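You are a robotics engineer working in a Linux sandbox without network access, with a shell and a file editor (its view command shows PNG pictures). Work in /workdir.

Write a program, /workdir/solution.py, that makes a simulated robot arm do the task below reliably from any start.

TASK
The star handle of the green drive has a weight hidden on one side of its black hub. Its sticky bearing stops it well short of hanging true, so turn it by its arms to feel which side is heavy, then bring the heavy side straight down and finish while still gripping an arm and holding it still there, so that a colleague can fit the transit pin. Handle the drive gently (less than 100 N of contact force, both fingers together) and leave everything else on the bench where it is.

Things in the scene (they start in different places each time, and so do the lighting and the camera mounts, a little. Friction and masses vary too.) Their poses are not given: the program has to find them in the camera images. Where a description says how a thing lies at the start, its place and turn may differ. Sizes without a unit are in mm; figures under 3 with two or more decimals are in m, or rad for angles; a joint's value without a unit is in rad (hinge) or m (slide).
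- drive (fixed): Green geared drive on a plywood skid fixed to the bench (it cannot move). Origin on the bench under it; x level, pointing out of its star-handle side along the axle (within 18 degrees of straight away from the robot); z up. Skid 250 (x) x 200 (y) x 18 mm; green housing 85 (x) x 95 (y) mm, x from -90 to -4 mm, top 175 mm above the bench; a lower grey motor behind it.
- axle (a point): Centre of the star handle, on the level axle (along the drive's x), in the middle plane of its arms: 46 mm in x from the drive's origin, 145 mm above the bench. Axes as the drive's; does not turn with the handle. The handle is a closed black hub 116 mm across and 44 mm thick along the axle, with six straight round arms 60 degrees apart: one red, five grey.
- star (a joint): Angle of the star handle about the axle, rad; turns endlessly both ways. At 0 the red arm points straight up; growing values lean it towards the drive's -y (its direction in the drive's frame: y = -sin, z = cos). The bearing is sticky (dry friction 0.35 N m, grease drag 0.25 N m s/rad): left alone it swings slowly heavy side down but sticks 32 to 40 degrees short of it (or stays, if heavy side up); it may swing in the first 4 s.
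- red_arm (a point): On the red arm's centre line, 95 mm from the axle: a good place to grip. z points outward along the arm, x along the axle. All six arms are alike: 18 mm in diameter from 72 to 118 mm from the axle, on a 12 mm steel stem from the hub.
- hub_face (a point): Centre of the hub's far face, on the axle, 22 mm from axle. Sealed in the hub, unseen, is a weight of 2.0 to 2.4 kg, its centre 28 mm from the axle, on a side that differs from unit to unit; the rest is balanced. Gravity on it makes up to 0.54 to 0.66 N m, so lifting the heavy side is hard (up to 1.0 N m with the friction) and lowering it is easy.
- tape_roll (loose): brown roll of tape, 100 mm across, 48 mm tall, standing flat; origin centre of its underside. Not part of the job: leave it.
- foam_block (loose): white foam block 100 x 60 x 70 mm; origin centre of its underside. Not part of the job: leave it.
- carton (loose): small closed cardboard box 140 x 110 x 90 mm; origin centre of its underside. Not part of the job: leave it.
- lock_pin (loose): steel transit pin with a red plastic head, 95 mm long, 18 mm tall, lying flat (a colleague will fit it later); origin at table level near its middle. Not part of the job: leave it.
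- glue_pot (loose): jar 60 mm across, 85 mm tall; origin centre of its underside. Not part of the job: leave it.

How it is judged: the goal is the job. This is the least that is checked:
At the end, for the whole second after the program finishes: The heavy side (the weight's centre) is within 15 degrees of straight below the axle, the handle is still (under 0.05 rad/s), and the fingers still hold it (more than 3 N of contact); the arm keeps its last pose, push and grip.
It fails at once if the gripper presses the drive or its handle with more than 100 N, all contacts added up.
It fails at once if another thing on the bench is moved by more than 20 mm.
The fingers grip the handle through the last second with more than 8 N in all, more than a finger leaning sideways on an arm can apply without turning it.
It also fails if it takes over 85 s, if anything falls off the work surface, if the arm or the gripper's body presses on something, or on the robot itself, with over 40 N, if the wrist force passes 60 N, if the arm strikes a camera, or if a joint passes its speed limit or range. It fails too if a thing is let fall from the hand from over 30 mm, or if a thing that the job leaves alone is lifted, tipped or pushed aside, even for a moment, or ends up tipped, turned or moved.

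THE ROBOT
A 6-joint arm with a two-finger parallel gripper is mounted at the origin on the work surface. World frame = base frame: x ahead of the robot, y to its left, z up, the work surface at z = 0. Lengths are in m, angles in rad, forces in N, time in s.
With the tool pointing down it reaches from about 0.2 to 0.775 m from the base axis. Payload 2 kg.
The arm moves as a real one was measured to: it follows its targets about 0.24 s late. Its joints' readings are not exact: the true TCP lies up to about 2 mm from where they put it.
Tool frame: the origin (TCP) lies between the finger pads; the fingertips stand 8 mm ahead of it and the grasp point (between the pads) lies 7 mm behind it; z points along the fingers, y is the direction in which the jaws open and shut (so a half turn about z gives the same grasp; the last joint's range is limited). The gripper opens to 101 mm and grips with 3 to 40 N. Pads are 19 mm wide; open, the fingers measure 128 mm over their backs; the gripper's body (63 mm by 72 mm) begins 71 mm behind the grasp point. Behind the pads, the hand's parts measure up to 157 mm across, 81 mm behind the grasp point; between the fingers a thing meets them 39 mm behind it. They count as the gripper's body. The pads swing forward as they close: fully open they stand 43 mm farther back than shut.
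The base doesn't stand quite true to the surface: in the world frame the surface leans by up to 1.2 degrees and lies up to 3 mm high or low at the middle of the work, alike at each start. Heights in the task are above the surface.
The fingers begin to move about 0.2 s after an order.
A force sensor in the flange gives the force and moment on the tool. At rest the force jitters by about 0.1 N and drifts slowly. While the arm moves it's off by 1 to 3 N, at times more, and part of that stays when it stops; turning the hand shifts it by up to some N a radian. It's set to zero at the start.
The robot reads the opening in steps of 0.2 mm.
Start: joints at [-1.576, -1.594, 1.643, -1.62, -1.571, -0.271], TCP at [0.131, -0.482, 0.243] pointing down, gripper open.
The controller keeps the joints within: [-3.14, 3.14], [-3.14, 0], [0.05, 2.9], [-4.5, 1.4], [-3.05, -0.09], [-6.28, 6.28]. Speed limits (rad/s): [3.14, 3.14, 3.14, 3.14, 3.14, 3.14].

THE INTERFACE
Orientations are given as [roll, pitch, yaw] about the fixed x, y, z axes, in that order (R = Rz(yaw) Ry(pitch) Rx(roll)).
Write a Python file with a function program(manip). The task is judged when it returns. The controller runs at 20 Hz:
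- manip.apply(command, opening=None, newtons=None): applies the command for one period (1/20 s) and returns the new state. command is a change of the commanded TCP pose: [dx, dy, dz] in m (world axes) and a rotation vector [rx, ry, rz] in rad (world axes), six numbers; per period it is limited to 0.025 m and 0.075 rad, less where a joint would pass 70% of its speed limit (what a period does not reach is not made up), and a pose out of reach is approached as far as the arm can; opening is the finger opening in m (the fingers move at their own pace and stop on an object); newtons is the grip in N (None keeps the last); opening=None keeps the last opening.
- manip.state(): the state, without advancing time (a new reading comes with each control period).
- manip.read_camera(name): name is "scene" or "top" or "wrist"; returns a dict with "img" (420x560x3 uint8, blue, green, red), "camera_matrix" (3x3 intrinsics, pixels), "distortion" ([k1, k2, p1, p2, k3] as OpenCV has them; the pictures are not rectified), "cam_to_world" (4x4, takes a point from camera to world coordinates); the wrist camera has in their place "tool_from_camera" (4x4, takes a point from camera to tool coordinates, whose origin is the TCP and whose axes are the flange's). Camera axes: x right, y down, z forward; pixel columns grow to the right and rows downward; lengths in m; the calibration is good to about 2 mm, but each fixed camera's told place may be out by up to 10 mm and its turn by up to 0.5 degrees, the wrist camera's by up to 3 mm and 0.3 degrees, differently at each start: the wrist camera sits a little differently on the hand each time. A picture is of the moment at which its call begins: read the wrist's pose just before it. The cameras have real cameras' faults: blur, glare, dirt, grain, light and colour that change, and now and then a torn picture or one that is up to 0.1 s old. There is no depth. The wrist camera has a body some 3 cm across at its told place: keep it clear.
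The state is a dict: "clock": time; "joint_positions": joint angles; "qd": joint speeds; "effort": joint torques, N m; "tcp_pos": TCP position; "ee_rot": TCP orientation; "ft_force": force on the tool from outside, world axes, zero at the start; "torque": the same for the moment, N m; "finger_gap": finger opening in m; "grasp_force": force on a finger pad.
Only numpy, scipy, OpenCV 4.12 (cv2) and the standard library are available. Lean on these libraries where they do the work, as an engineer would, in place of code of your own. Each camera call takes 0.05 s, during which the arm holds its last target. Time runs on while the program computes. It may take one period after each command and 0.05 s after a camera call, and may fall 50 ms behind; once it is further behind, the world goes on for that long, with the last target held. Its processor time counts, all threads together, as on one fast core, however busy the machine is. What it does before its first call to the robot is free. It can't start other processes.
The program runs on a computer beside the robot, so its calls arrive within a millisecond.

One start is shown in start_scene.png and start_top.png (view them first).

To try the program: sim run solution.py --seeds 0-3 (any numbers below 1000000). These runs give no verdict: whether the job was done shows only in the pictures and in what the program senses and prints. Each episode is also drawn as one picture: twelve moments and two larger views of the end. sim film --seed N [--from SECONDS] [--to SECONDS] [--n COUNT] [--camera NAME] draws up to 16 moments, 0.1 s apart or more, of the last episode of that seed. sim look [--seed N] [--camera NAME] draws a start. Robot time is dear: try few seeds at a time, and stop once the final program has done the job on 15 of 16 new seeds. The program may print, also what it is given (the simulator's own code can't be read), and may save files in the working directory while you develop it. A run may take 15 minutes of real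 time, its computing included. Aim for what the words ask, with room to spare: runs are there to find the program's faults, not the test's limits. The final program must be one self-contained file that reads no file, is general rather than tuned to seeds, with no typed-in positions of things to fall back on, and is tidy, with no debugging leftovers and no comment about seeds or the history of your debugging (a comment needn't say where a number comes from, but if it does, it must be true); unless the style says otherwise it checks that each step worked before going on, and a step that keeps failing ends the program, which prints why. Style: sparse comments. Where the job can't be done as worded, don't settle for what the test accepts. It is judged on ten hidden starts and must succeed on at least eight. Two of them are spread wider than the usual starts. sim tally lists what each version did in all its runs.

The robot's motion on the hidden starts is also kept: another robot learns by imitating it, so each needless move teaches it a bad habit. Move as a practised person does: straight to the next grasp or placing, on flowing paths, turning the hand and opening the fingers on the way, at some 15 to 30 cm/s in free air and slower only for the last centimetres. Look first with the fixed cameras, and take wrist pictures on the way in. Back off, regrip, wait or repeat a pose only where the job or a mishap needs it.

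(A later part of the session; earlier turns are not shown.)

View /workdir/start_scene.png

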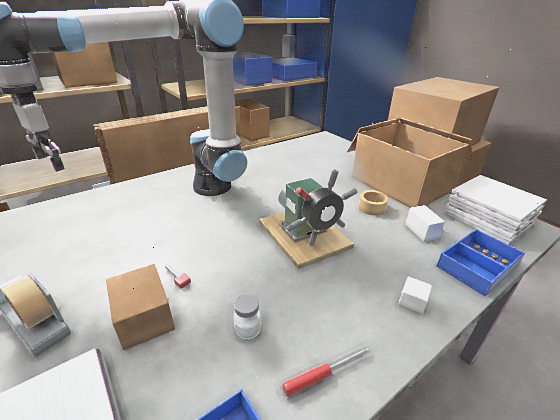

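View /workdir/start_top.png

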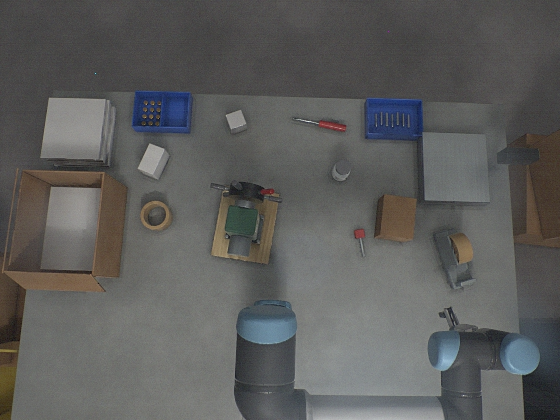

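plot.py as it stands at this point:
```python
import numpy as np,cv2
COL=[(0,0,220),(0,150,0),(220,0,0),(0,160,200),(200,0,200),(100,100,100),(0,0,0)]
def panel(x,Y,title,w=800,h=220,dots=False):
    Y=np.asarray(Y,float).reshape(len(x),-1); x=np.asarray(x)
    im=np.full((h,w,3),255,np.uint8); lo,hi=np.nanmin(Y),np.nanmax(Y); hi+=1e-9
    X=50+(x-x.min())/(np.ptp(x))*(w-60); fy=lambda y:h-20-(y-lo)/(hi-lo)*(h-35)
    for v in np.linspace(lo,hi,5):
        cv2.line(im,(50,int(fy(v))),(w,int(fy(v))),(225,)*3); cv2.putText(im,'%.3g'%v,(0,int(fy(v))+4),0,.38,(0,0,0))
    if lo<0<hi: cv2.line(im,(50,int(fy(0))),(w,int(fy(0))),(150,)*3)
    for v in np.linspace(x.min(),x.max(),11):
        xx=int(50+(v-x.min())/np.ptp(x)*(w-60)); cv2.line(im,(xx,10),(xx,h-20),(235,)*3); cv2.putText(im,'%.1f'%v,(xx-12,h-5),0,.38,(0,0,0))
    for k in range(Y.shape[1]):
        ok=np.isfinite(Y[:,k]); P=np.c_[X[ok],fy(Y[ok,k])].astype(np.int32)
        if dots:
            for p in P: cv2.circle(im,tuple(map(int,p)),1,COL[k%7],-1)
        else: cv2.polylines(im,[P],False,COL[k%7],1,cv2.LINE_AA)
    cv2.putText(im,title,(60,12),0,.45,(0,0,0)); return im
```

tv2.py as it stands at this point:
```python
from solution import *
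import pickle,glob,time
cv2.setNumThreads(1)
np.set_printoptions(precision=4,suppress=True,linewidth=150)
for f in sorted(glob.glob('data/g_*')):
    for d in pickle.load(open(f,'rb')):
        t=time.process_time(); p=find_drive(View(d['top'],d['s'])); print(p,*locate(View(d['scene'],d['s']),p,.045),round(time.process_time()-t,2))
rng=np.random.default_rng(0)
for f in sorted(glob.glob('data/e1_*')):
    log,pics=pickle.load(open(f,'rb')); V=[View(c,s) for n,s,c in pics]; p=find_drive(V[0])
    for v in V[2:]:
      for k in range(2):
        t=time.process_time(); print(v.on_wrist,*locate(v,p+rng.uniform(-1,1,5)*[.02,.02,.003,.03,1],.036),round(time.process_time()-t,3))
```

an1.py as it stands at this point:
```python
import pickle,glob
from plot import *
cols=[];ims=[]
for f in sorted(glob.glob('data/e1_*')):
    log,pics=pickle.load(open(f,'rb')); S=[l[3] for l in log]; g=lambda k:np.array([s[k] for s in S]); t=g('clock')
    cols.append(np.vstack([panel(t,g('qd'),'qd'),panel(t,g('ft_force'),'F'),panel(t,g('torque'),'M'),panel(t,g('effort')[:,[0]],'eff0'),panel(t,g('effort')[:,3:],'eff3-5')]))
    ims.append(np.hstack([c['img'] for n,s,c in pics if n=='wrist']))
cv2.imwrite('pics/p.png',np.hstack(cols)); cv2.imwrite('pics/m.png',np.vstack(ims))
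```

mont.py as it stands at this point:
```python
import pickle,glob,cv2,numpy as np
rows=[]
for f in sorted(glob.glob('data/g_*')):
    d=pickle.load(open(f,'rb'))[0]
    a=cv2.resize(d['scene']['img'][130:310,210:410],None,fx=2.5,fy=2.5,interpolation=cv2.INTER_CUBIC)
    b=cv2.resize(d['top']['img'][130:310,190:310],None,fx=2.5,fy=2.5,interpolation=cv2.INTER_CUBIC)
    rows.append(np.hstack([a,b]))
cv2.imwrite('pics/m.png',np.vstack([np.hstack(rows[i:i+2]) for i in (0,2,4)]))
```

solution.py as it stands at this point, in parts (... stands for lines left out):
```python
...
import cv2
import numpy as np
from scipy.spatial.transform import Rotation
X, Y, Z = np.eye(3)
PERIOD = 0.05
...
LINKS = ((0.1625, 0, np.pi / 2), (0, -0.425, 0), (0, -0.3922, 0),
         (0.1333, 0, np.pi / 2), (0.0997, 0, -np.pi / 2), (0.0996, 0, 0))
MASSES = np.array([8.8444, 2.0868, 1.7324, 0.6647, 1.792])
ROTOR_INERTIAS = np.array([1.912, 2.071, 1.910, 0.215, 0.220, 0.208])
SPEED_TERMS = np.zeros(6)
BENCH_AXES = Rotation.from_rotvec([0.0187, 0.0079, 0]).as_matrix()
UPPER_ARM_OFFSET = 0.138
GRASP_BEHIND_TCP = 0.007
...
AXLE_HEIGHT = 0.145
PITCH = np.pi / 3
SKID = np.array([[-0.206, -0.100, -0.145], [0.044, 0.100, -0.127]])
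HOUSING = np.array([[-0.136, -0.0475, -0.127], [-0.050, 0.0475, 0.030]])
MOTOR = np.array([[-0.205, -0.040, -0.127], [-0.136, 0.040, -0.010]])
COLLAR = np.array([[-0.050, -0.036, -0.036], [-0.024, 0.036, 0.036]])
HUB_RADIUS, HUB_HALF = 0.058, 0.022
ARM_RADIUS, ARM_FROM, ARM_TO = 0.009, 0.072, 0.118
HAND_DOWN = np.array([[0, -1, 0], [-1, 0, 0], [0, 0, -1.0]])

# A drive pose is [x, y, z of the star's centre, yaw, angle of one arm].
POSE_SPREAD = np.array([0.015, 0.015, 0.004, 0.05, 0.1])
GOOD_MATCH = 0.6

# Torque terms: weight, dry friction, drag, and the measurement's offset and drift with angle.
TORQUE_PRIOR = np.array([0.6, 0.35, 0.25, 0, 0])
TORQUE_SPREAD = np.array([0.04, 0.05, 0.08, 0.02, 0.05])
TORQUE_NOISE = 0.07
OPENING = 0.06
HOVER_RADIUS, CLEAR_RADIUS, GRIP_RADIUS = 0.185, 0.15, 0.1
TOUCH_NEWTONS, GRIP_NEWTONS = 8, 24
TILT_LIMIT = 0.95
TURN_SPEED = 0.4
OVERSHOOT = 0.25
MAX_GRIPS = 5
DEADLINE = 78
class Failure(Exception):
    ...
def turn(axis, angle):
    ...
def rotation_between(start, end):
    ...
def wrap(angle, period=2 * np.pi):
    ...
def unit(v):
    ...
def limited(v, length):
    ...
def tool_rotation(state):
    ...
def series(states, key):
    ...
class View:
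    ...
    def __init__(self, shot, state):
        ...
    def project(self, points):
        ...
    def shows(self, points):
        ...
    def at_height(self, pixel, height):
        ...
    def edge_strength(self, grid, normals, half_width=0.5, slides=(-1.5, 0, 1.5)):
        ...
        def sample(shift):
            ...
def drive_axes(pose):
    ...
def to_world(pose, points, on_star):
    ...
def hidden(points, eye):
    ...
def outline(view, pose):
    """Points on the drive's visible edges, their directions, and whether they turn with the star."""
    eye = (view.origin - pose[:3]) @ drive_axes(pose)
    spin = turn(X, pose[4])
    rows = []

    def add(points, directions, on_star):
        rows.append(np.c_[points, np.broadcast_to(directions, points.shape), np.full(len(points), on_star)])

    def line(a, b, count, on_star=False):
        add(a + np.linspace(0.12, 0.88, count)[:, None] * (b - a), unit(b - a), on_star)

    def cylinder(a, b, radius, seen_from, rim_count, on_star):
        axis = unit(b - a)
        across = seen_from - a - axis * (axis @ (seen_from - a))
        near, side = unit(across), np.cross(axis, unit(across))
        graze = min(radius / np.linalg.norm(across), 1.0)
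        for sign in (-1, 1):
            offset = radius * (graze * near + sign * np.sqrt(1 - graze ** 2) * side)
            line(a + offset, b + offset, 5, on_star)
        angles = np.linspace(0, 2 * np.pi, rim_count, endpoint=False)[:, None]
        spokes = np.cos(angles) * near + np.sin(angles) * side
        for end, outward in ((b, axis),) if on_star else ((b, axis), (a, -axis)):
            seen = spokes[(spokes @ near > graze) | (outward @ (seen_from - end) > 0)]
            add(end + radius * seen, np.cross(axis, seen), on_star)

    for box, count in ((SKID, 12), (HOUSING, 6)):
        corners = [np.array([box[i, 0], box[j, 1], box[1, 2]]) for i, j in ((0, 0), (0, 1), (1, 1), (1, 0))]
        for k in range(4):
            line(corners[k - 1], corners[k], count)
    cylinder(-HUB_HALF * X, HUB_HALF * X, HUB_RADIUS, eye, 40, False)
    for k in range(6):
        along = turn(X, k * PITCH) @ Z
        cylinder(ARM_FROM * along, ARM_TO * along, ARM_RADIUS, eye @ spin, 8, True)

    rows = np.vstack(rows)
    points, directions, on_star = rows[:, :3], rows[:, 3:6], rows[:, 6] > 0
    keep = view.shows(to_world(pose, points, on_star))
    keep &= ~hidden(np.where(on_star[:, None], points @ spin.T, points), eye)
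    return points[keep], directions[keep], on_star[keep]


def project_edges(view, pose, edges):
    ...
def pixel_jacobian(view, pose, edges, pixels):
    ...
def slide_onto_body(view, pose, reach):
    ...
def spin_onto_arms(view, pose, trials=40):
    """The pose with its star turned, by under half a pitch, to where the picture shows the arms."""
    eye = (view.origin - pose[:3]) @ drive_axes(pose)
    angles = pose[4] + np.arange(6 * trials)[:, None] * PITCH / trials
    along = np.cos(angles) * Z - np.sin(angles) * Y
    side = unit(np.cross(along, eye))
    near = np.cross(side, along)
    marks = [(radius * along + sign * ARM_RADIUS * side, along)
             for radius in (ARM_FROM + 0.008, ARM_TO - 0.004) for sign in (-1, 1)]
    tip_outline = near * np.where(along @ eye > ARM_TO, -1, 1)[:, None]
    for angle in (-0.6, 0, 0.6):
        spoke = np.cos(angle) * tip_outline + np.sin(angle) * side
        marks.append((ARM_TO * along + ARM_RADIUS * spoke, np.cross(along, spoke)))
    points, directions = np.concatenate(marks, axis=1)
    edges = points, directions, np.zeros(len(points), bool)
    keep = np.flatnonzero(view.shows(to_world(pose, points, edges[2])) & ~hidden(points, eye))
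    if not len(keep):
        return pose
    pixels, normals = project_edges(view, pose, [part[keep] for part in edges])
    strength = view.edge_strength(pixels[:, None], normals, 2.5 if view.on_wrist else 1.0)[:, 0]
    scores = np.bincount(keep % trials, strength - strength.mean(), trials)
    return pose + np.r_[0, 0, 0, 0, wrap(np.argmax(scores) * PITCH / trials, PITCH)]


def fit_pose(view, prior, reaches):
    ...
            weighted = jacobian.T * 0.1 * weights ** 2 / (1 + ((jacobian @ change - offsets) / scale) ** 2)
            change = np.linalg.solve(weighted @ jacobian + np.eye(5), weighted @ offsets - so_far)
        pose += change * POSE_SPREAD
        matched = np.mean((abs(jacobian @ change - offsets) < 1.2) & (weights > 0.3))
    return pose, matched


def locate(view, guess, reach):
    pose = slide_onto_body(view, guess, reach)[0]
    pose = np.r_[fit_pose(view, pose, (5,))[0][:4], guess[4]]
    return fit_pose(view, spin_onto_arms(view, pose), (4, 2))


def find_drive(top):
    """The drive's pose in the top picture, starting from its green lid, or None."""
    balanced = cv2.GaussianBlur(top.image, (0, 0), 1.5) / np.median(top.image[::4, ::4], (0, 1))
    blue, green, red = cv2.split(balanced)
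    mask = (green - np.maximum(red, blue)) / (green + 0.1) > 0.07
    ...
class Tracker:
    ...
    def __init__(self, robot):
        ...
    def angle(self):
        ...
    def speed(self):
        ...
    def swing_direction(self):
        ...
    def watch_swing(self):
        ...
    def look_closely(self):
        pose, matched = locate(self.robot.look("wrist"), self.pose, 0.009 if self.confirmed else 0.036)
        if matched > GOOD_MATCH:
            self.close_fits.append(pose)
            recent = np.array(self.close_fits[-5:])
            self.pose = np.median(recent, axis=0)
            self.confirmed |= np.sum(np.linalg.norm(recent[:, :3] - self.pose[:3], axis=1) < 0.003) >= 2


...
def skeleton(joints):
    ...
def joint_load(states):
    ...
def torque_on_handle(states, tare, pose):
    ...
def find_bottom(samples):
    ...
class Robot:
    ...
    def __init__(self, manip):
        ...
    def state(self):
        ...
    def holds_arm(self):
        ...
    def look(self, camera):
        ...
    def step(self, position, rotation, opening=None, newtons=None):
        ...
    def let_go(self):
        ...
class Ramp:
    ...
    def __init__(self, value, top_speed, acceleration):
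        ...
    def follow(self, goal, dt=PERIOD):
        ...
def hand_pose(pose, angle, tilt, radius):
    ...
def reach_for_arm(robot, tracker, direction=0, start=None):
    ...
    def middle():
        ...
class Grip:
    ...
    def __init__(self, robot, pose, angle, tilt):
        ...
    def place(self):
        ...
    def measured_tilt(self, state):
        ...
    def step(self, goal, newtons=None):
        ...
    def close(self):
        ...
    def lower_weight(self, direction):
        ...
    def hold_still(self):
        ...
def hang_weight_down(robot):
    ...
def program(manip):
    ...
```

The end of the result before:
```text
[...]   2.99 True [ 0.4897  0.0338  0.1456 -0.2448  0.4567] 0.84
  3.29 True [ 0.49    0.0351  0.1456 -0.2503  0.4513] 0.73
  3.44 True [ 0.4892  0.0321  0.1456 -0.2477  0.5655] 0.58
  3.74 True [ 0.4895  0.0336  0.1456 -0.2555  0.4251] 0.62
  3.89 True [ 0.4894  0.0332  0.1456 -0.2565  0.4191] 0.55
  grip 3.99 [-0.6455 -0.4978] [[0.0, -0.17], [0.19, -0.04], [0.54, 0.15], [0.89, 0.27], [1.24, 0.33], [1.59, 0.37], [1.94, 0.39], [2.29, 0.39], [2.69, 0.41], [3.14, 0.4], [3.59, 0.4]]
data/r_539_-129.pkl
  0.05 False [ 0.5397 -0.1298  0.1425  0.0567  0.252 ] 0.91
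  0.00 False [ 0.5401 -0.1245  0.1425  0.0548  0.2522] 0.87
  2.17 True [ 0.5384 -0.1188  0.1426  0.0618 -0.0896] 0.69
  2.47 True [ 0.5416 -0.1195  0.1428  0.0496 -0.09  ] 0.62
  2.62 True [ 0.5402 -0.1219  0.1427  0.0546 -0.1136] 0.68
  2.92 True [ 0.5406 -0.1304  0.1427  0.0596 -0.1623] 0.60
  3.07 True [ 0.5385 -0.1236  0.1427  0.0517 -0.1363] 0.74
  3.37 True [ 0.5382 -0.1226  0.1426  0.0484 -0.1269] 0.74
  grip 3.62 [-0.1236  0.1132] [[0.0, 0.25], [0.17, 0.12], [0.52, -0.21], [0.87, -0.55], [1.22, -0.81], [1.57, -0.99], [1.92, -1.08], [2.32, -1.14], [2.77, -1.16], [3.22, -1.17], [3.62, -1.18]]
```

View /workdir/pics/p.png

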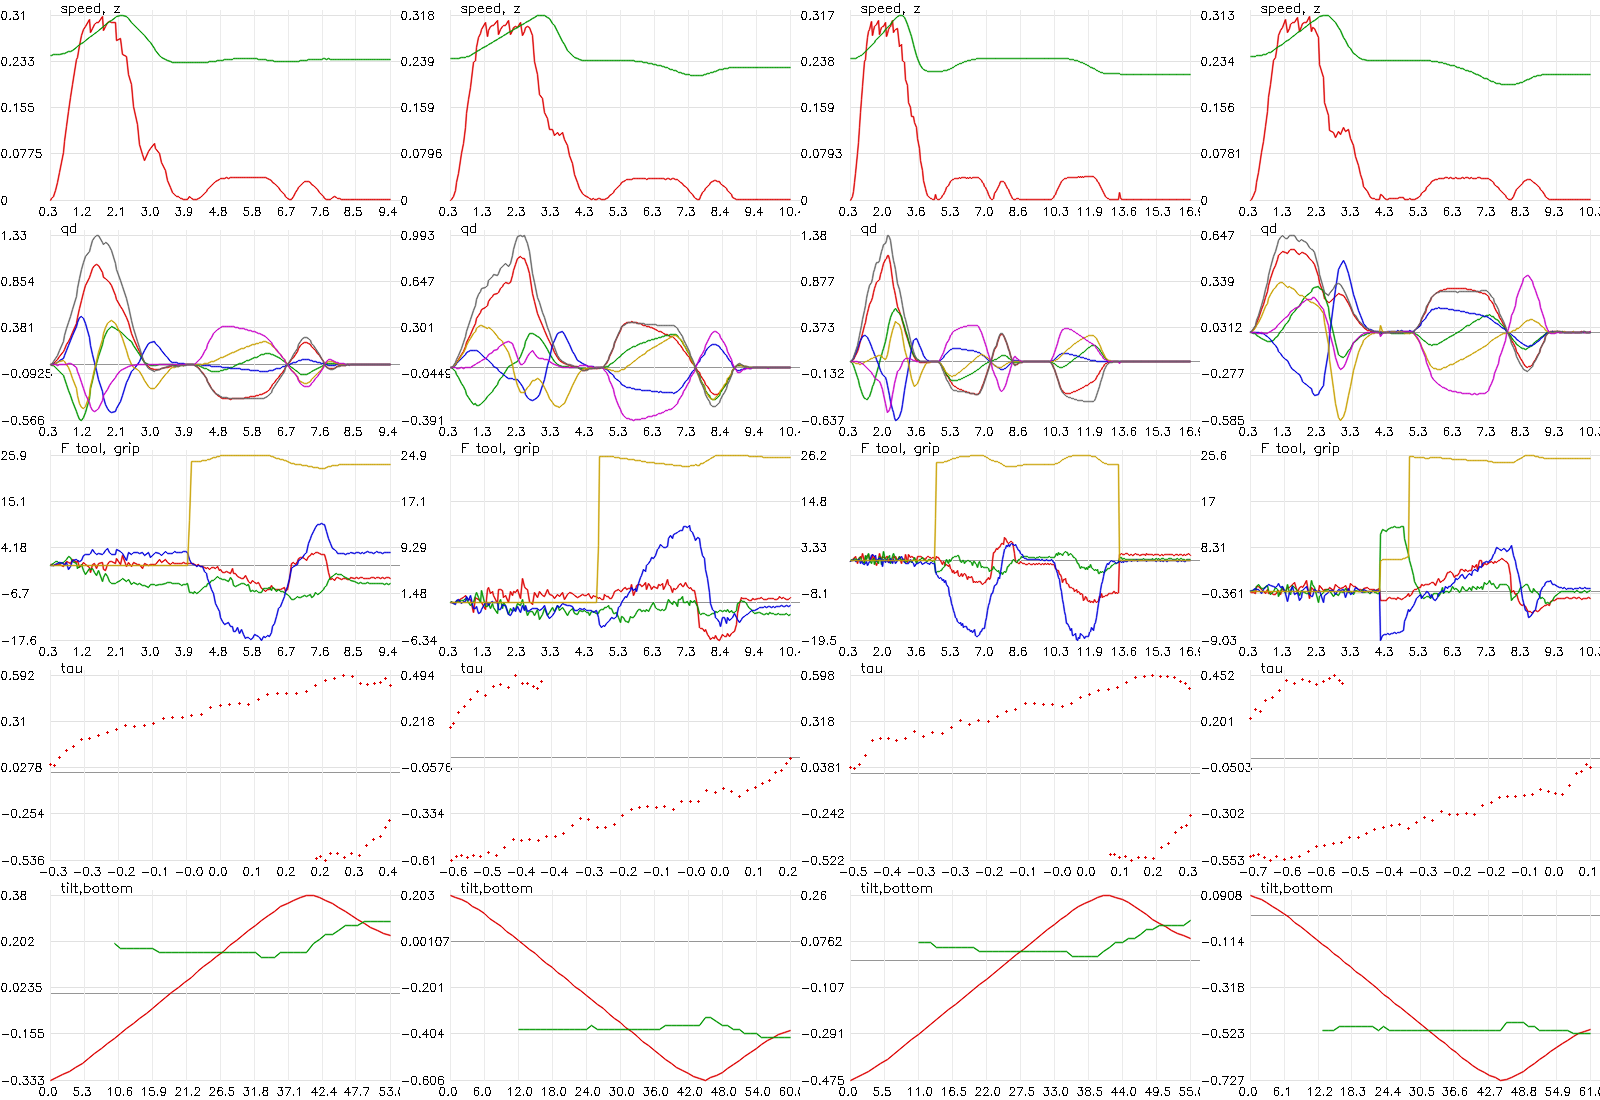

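```bash
cd /workdir; python3 - <<'E'
s=open('solution.py').read()
def rep(a,b):
    global s
    assert s.count(a)==1,a
    s=s.replace(a,b)
rep('''def torque_on_handle(states, pose):
    """The hand's torque about the axle in the middle of five states, from the joint torques."""''','''def power_to_handle(states):
    """The joints' power in the middle of five states, less what it takes to move the robot itself."""''')
rep('''    load = effort - for_links - ROTOR_INERTIAS * acceleration - SPEED_TERMS * speed
    wrench = np.linalg.solve(np.c_[np.cross(axes, pose[:3] - origins), axes], load)
    return wrench[3:] @ drive_axes(pose)[:, 0]
''','''    return (effort - for_links - ROTOR_INERTIAS * acceleration - SPEED_TERMS * speed) @ speed
''')
rep("torque_on_handle(states, self.pose)","power_to_handle(states) / speed")
open('solution.py','w').write(s)
E
cat > an5.py <<'E'
import pickle,glob,sys
from plot import *
from solution import *
import solution
np.set_printoptions(precision=4,suppress=True,linewidth=150)
P=[]
for f in sorted(glob.glob('data/r_*')+glob.glob('old/r_*')):
    L=pickle.load(open(f,'rb')); S=[s for c,s in L['log']]; g=L['grips'][-1]; A=drive_axes(g[1])
    T=[s for s in S if g[0]+.4<s['clock']<L['end']]; z=np.array([-tool_rotation(s)[:,2]@A for s in T]); th=np.arctan2(-z[:,1],z[:,2]); sm=[]
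    for i in range(2,len(T)-2):
        w=(th[i+2]-th[i-2])/.2
        if abs(w)>.15: sm.append((th[i],w,power_to_handle(T[i-2:i+3])/w))
    sm=np.array(sm); out=sm[sm[:,1]*sm[0,1]>0]; b=find_bottom(sm)
    print(f,np.degrees(np.array([find_bottom(out),b])-g[3]))
    P.append(panel(sm[:,0],np.c_[sm[:,2],.6*np.sin(sm[:,0]-b)+.35*np.sign(sm[:,1])+.25*sm[:,1]],f,530,300,True))
cv2.imwrite('pics/p.png',np.vstack([np.hstack(P[:3]),np.hstack(P[3:6])]))
def draw(v,pose,size=520):
    p,_,o=outline(v,pose); px=v.project(to_world(pose,p,o)); c=(px.min(0)+px.max(0))/2; s=size/(np.ptp(px,axis=0).max()*1.15)
    M=np.array([[s,0,size/2-s*c[0]],[0,s,size/2-s*c[1]]]); im=cv2.warpAffine(v.image,M,(size,size),flags=cv2.INTER_CUBIC).clip(0,255).astype(np.uint8)
    for q,k in zip(px*s+M[:,2],o): cv2.circle(im,tuple(np.round(q).astype(int).tolist()),1,(0,255,255) if k else (255,0,255),-1)
    return im
solution.POSE_SPREAD[2]=.01; ims=[]
for f in sorted(glob.glob('data/r_*')+glob.glob('old/r_*')):
    L=pickle.load(open(f,'rb')); g=L['grips'][0]; print(f,g[1],g[2])
    for n,s,c in L['pics']:
        if n=='wrist':
            v=View(c,s); p,m=locate(v,g[1],.009); print('  ',p,round(m,2),(v.origin-p[:3])@drive_axes(p))
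    ims.append(draw(v,p))
cv2.imwrite('pics/m.png',np.vstack([np.hstack(ims[:3]),np.hstack(ims[3:6])]))
E
python3 an5.py
```

View /workdir/pics/p.png

View /workdir/pics/m.png

```text
data/r_455_-148.pkl [36.3416 39.3416]
data/r_478_123.pkl [-34.9329 -36.9329]
data/r_501_34.pkl [40.5198 40.5198]
data/r_539_-129.pkl [-35.4848 -36.4848]
old/r_484_176.pkl [32.0123 36.0123]
old/r_511_-67.pkl [-31.2502 -33.2502]
data/r_455_-148.pkl [ 0.4499 -0.1453  0.1422 -0.2878 -0.3331] -0.3600550339682771
   [ 0.4541 -0.1481  0.1419 -0.3067 -0.4709] 0.6 [-0.0391 -0.1015  0.3568]
   [ 0.4518 -0.1443  0.138  -0.2919 -0.3646] 0.86 [-0.0254 -0.0671  0.3624]
   [ 0.4504 -0.1457  0.1326 -0.2873 -0.3438] 0.81 [-0.0085 -0.0088  0.351 ]
   [ 0.45  -0.147  0.133 -0.288 -0.351] 0.83 [-0.0037  0.0063  0.3411]
   [ 0.4496 -0.1472  0.1338 -0.2895 -0.3164] 0.85 [-0.0006  0.011   0.319 ]
   [ 0.4496 -0.147   0.1343 -0.2884 -0.2969] 0.81 [-0.0003  0.007   0.3052]
   [ 0.4494 -0.1472  0.1351 -0.2908 -0.319 ] 0.82 [-0.0002  0.0012  0.2879]
data/r_478_123.pkl [ 0.4792  0.1272  0.1473 -0.1295  0.1369] 0.10144291304591324
   [ 0.4808  0.1294  0.1436 -0.1341  0.0428] 0.85 [-0.0322 -0.2293  0.3161]
   [ 0.4807  0.1307  0.1409 -0.127   0.1375] 0.8 [-0.0226 -0.2043  0.3211]
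   [ 0.4794  0.1276  0.1396 -0.1277  0.1732] 0.75 [-0.0058 -0.1635  0.3141]
   [ 0.479   0.1261  0.1399 -0.1312  0.0952] 0.77 [-0.0013 -0.1509  0.3008]
   [ 0.4792  0.1287  0.14   -0.1358  0.1071] 0.76 [ 0.0014 -0.1449  0.2679]
   [ 0.4797  0.1332  0.141  -0.1325  0.2585] 0.66 [ 0.0009 -0.1479  0.2537]
   [ 0.4798  0.1325  0.1416 -0.135   0.2413] 0.59 [ 0.0008 -0.1462  0.2409]
data/r_501_34.pkl [ 0.4898  0.0344  0.1456 -0.2476  0.4382] -0.6455288037579084
   [ 0.4898  0.0314  0.1456 -0.2476  0.5691] 0.0 [-0.0281 -0.1157  0.3596]
   [ 0.4902  0.035   0.1414 -0.2467  0.367 ] 0.81 [-0.0078 -0.0336  0.3686]
   [ 0.4899  0.0342  0.1372 -0.2472  0.399 ] 0.84 [-0.0022  0.001   0.365 ]
   [ 0.4892  0.0321  0.1361 -0.2502  0.4099] 0.86 [0.0001 0.0445 0.3364]
   [ 0.489   0.0314  0.1371 -0.2512  0.4068] 0.84 [-0.0002  0.0528  0.3157]
   [ 0.489   0.0309  0.1376 -0.2529  0.4024] 0.77 [-0.0008  0.0545  0.2853]
   [ 0.489   0.031   0.1377 -0.2522  0.5021] 0.69 [-0.0009  0.0535  0.2786]
data/r_539_-129.pkl [ 0.5402 -0.1226  0.1427  0.0517 -0.1269] -0.12363825961863528
   [ 0.5392 -0.1174  0.1403  0.0661 -0.0837] 0.72 [-0.0925 -0.2222  0.2982]
   [ 0.5409 -0.1177  0.1382  0.0358 -0.2021] 0.75 [-0.0346 -0.1931  0.3018]
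   [ 0.5397 -0.1166  0.135   0.0627 -0.12  ] 0.79 [-0.0214 -0.185   0.3019]
   [ 0.5407 -0.1217  0.1312  0.0555 -0.1615] 0.82 [-0.0038 -0.1556  0.2933]
   [ 0.5387 -0.1231  0.1375  0.0489 -0.0213] 0.75 [ 0.0015 -0.139   0.2781]
   [ 0.538  -0.1221  0.1369  0.0502 -0.1543] 0.78 [ 0.0026 -0.1158  0.2602]
old/r_484_176.pkl [ 0.4935  0.1609  0.142  -0.2352  0.257 ] -0.8023451848659974
   [ 0.4935  0.1609  0.148  -0.2352  0.0214] 0.0 [-0.0311 -0.1098  0.3597]
   [ 0.4939  0.1659  0.1478 -0.223   0.3251] 0.89 [-0.0156 -0.022   0.363 ]
   [ 0.4934  0.1607  0.1425 -0.2353  0.2318] 0.88 [-0.0118  0.0191  0.3597]
   [ 0.4934  0.1603  0.1404 -0.2341  0.239 ] 0.8 [-0.0043  0.0613  0.3315]
   [ 0.4935  0.1611  0.141  -0.2336  0.2603] 0.81 [-0.0024  0.0681  0.3105]
   [ 0.4933  0.1608  0.1422 -0.2359  0.2605] 0.78 [-0.0009  0.0728  0.2744]
   [ 0.4934  0.1612  0.1418 -0.2351  0.2799] 0.75 [-0.0007  0.0735  0.2653]
old/r_511_-67.pkl [ 0.5217 -0.066   0.1403 -0.2499  0.1205] 0.09995716412631317
   [ 0.5267 -0.0656  0.1408 -0.253   0.1224] 0.62 [-0.044  -0.1827  0.3334]
   [ 0.5234 -0.0645  0.1375 -0.2577  0.1039] 0.83 [-0.0287 -0.1619  0.3376]
   [ 0.5221 -0.0645  0.1358 -0.2455  0.1116] 0.87 [-0.0076 -0.1316  0.3215]
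   [ 0.522  -0.0653  0.137  -0.2499  0.1133] 0.82 [-0.0023 -0.1237  0.3043]
   [ 0.5217 -0.0657  0.1372 -0.2495  0.1126] 0.76 [-0.0003 -0.118   0.2735]
   [ 0.5214 -0.0653  0.1387 -0.2456  0.1334] 0.77 [-0.0004 -0.1176  0.263 ]
```

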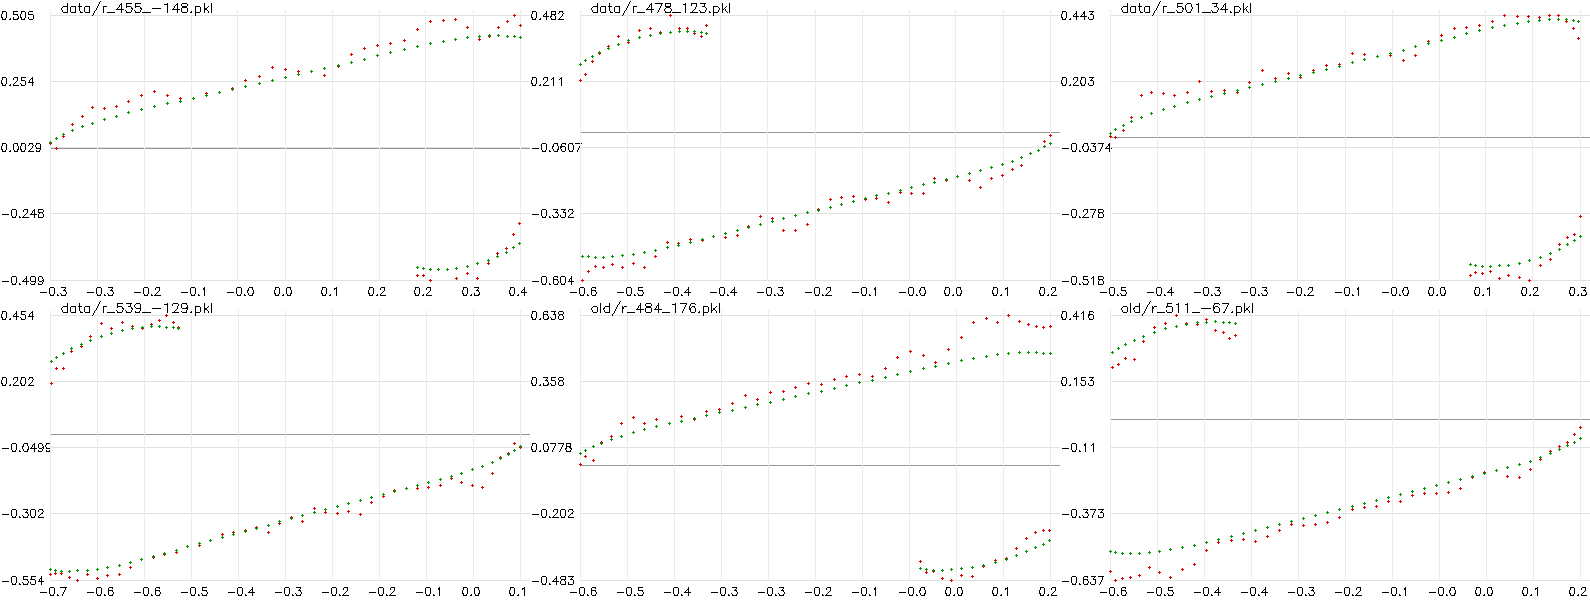

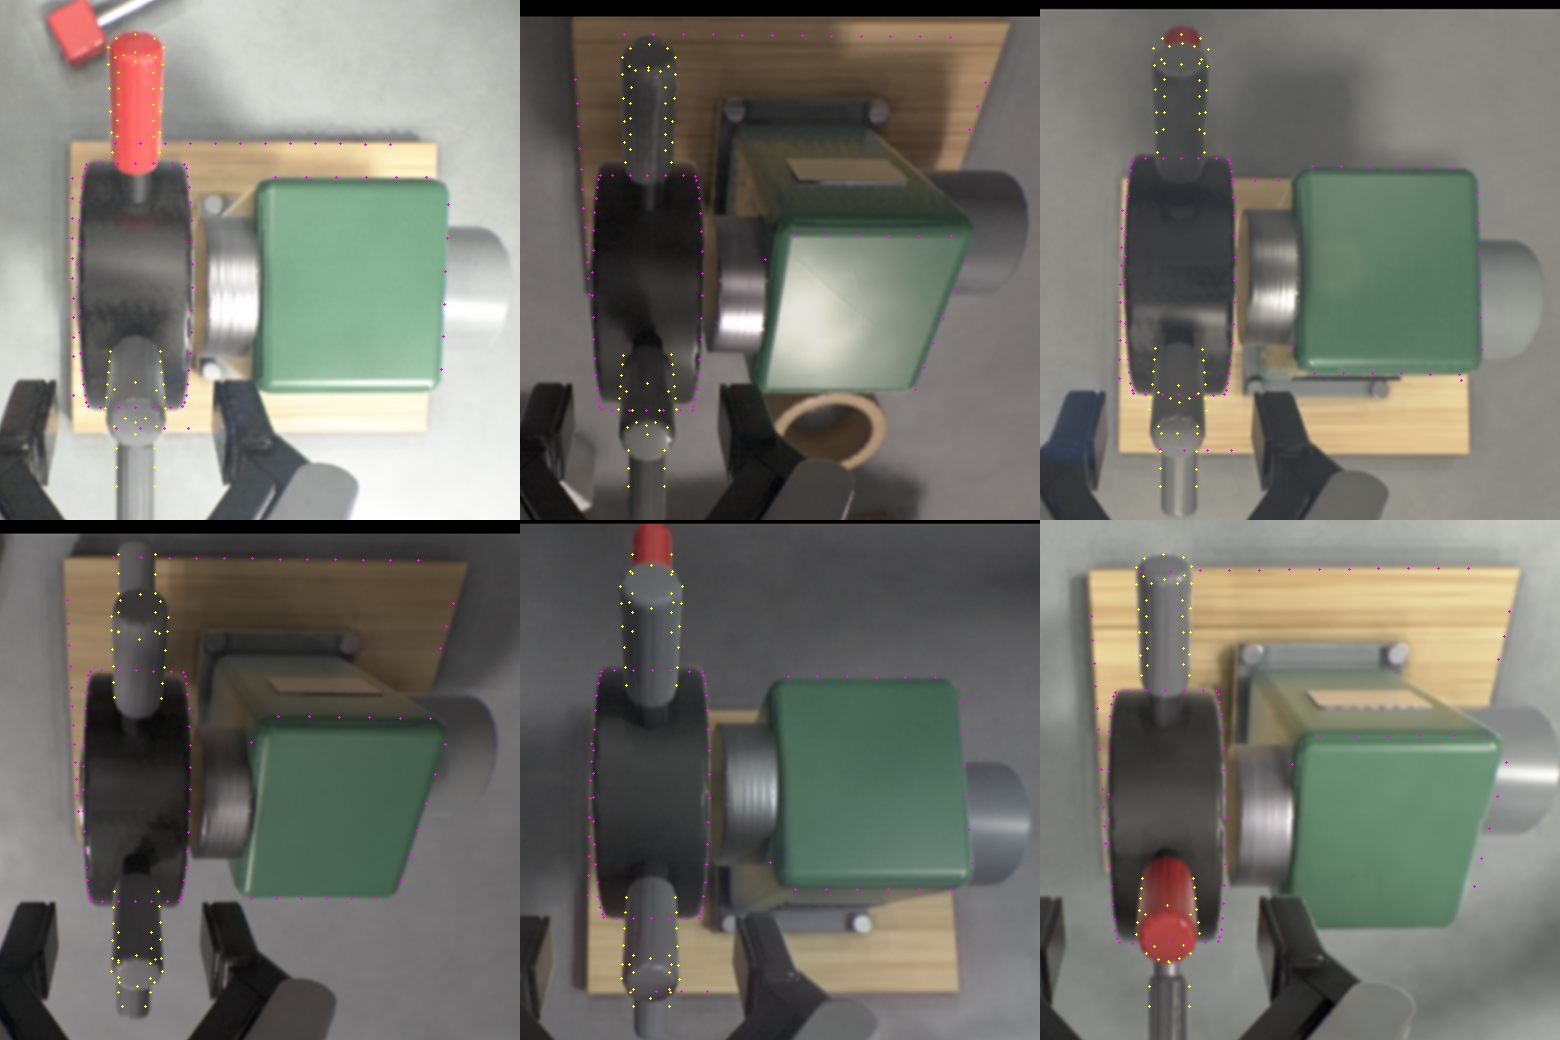

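```bash
cd /workdir; python3 - <<'E'
s=open('solution.py').read()
def rep(a,b):
    global s
    assert s.count(a)==1,a
    s=s.replace(a,b)
a=s.index("    for box, count in ((SKID"); b=s.index("    cylinder(-HUB_HALF")
s=s[:a]+'''    def box_top(box, fillet, count):
        low, high = box[0] + fillet, box[1] - fillet
        corners = [np.array([u[0], v[1], high[2]]) for u, v in ((low, low), (low, high), (high, high), (high, low))]
        for a, b in zip(corners, corners[1:] + corners[:1]):
            grazed = unit(np.cross(eye - a, b - a))
            if not fillet or grazed[2] > -0.05:
                line(a + fillet * grazed, b + fillet * grazed, count)

    box_top(SKID, 0, 14)
    box_top(HOUSING, HOUSING_FILLET, 8)
'''+s[b:]
rep("            add(end + radius * seen, np.cross(axis, seen), on_star)\n","""            points, tangents = end - RIM_FILLET * outward + (radius - RIM_FILLET) * seen, np.cross(axis, seen)
            grazed = unit(np.cross(seen_from - points, tangents))
            grazed *= np.sign(np.sum(grazed * (seen + outward), axis=1, keepdims=True))
            add(points + RIM_FILLET * grazed, tangents, on_star)
""")
rep("HAND_DOWN =","HOUSING_FILLET, RIM_FILLET = 0.006, 0.002\nHAND_DOWN =")
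rep('''def locate(view, guess, reach):
    height = AXLE_HEIGHT + BENCH_AXES[2, 1] * guess[1]
    pose = slide_onto_body(view, np.r_[guess[:2], height, guess[3:]], reach)[0]
''','''def locate(view, guess, reach):
    height = AXLE_HEIGHT + BENCH_AXES[2, 1] * guess[1]
    pose = slide_onto_body(view, np.r_[guess[:2], height, guess[3:]], reach)[0]
    if view.on_wrist:  # it sees the star edge on, too poorly to search for the arms
        return fit_pose(view, pose, (5, 3, 2))
''')
rep("normals, 2.5 if view.on_wrist else 1.0)[:, 0]","normals, 1.0)[:, 0]")
rep('''        pose, matched = locate(self.robot.look("wrist"), self.pose, 0.009 if self.confirmed else 0.036)
''','''        guess = np.r_[self.pose[:4], self.angle]
        pose, matched = locate(self.robot.look("wrist"), guess, 0.009 if self.confirmed else 0.036)
''')
open('solution.py','w').write(s)
E
cat > an6.py <<'E'
import pickle,glob,sys
from solution import *
import solution
np.set_printoptions(precision=1,suppress=True,linewidth=170)
D=[]
for f in sorted(glob.glob('data/r_*')+glob.glob('old/r_*')):
    L=pickle.load(open(f,'rb')); g=L['grips'][0]; sw=np.array(g[4]); D.append((g[1],[(View(c,s),sw[sw[:,0]<s['clock']][-1,1]) for n,s,c in L['pics'] if n=='wrist']))
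for hf,rf in ((.004,.002),(.006,.002),(.006,.003),(.008,.003),(.008,.004)):
  for sz in (.0005,.01):
    solution.HOUSING_FILLET,solution.RIM_FILLET=hf,rf; solution.POSE_SPREAD[2]=sz; R=[]
    for p0,V in D:
        r=np.array([np.r_[locate(v,np.r_[p0[:4],a],.009)] for v,a in V]); r=r[r[:,5]>0]
        R.append([np.median(r[:,1]-p0[1])*1e3,r[:,1].std()*1e3,np.median(r[:,2]-.145-.0188*p0[1])*1e3,r[:,5].mean()*100])
    R=np.array(R); print(hf,rf,sz,'dy',R[:,0],'sd',R[:,1],'dz',R[:,2],'m',R[:,3])
E
python3 an6.py; python3 tv2.py | head -18
```

```text
0.004 0.002 0.0005 dy [-1.1 -2.  -1.6 -0.   1.1 -0.2] sd [1.1 2.9 0.6 3.2 1.1 0.6] dz [-0. -0. -0. -0. -0. -0.] m [79.7 77.  80.4 79.9 78.3 81.1]
0.004 0.002 0.01 dy [-1.5 -1.1 -1.9  1.1  0.5  0. ] sd [1.  2.5 0.7 1.9 1.3 0.6] dz [-1.1 -2.1 -3.1 -2.2 -1.8 -3.2] m [80.8 77.  81.4 79.7 80.5 83.3]
0.006 0.002 0.0005 dy [-1.1 -2.  -1.6  0.4  1.1 -0.2] sd [1.1 2.9 0.6 3.2 1.1 0.6] dz [-0. -0. -0. -0. -0. -0.] m [79.7 77.3 80.4 79.9 78.3 81.1]
0.006 0.002 0.01 dy [-1.5 -1.  -1.9  1.4  0.5  0. ] sd [1.  2.5 0.7 1.9 1.3 0.6] dz [-1.1 -2.1 -3.1 -1.8 -1.8 -3.2] m [80.8 77.2 81.1 79.2 80.5 83.3]
0.006 0.003 0.0005 dy [-0.1 -2.1 -0.6  0.1  0.8 -0.4] sd [1.2 3.4 0.9 3.3 0.5 0.6] dz [-0. -0. -0. -0. -0. -0.] m [70.2 75.3 53.2 76.6 73.5 76.2]
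0.006 0.003 0.01 dy [-0.5 -1.6 -0.6  0.7  0.5 -0.3] sd [1.1 3.5 0.9 2.7 0.4 0.6] dz [-0.1 -1.1 -0.8 -0.9 -1.1 -2.1] m [70.2 75.3 53.3 76.4 73.1 78.5]
0.008 0.003 0.0005 dy [-0.1 -2.1 -0.7  0.1  0.8 -0.4] sd [1.2 3.4 0.9 3.3 0.5 0.6] dz [-0. -0. -0. -0. -0. -0.] m [70.2 75.3 53.3 76.6 73.5 76.2]
0.008 0.003 0.01 dy [-0.5 -1.6 -0.7  0.7  0.5 -0.3] sd [1.1 3.5 0.9 2.7 0.4 0.6] dz [-0.1 -1.1 -0.8 -0.9 -1.1 -2.1] m [70.2 75.3 53.5 76.4 73.1 78.5]
0.008 0.004 0.0005 dy [-0.1 -2.  -0.8  0.   0.8 -0.6] sd [1.2 3.4 0.9 3.  0.5 0.6] dz [ 0. -0. -0. -0. -0. -0.] m [69.6 75.  53.5 74.2 70.8 77.3]
0.008 0.004 0.01 dy [-0.5 -1.7 -0.7  0.4  0.7 -0.3] sd [1.1 3.6 0.9 2.4 0.5 0.6] dz [-0.  -0.9 -0.5 -0.7 -0.8 -1.7] m [70.3 76.8 53.1 73.6 71.9 78.2]
[ 0.5398 -0.1301  0.1425  0.0589  0.254 ] [ 0.5399 -0.1244  0.1425  0.056   0.2517] 0.9010416666666666 0.21
[ 0.5401 -0.1297  0.1425  0.0596 -0.1065] [ 0.5399 -0.1244  0.1425  0.0581 -0.0924] 0.9242424242424242 0.2
[ 0.5399 -0.1309  0.1425  0.0546 -0.5269] [ 0.5391 -0.1247  0.1425  0.0598 -0.4926] 0.9285714285714286 0.19
[ 0.4562 -0.1481  0.1422 -0.2947 -0.4107] [ 0.4297 -0.1422  0.1422 -0.2945 -0.4129] 0.9714285714285714 0.19
[ 0.4562 -0.1481  0.1422 -0.2938 -0.3819] [ 0.4293 -0.1422  0.1422 -0.296  -0.3829] 0.9666666666666667 0.18
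[ 0.4562 -0.1481  0.1422 -0.2945 -0.375 ] [ 0.4294 -0.142   0.1422 -0.2965 -0.3694] 0.9476190476190476 0.19
[ 0.5015  0.0341  0.1456 -0.2247 -0.0046] [ 0.4861  0.0342  0.1456 -0.2323 -0.1699] 0.9473684210526315 0.21
[ 0.5006  0.0307  0.1456 -0.2571  0.0917] [ 0.4857  0.0343  0.1456 -0.2421  0.0878] 0.9509803921568627 0.22
[ 0.5001  0.0298  0.1456 -0.2655  0.1888] [ 0.4858  0.034   0.1456 -0.2472  0.2483] 0.9362745098039216 0.21
[ 0.4842  0.1764  0.1483 -0.2299 -0.0064] [ 0.4956  0.1565  0.1483 -0.226  -0.0395] 0.8509615384615384 0.21
[ 0.484   0.1757  0.1483 -0.2357  0.1415] [ 0.4953  0.1574  0.1483 -0.2273  0.1199] 0.9086538461538461 0.21
[ 0.4839  0.1755  0.1483 -0.2352  0.2071] [ 0.4949  0.1578  0.1483 -0.2275  0.1992] 0.8823529411764706 0.21
[ 0.5123 -0.068   0.1437 -0.2668  0.1011] [ 0.5057 -0.0615  0.1437 -0.2382  0.0985] 0.9271844660194175 0.22
[ 0.5123 -0.068   0.1437 -0.2663  0.1025] [ 0.5057 -0.0614  0.1437 -0.2382  0.0979] 0.9223300970873787 0.2
[ 0.5123 -0.068   0.1437 -0.2663  0.1021] [ 0.5057 -0.0614  0.1437 -0.2373  0.0975] 0.9320388349514563 0.21
[ 0.4787  0.1243  0.1473 -0.1277 -0.1284] [ 0.4765  0.1222  0.1473 -0.1217 -0.2104] 0.9757281553398058 0.21
[ 0.4787  0.124   0.1473 -0.1373  0.4719] [ 0.4758  0.1224  0.1473 -0.128   0.5004] 0.961352657004831 0.17
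[ 0.4785  0.1233  0.1473 -0.1417  0.2796] [ 0.4764  0.1222  0.1473 -0.1277  0.301 ] 0.9751243781094527 0.18
```

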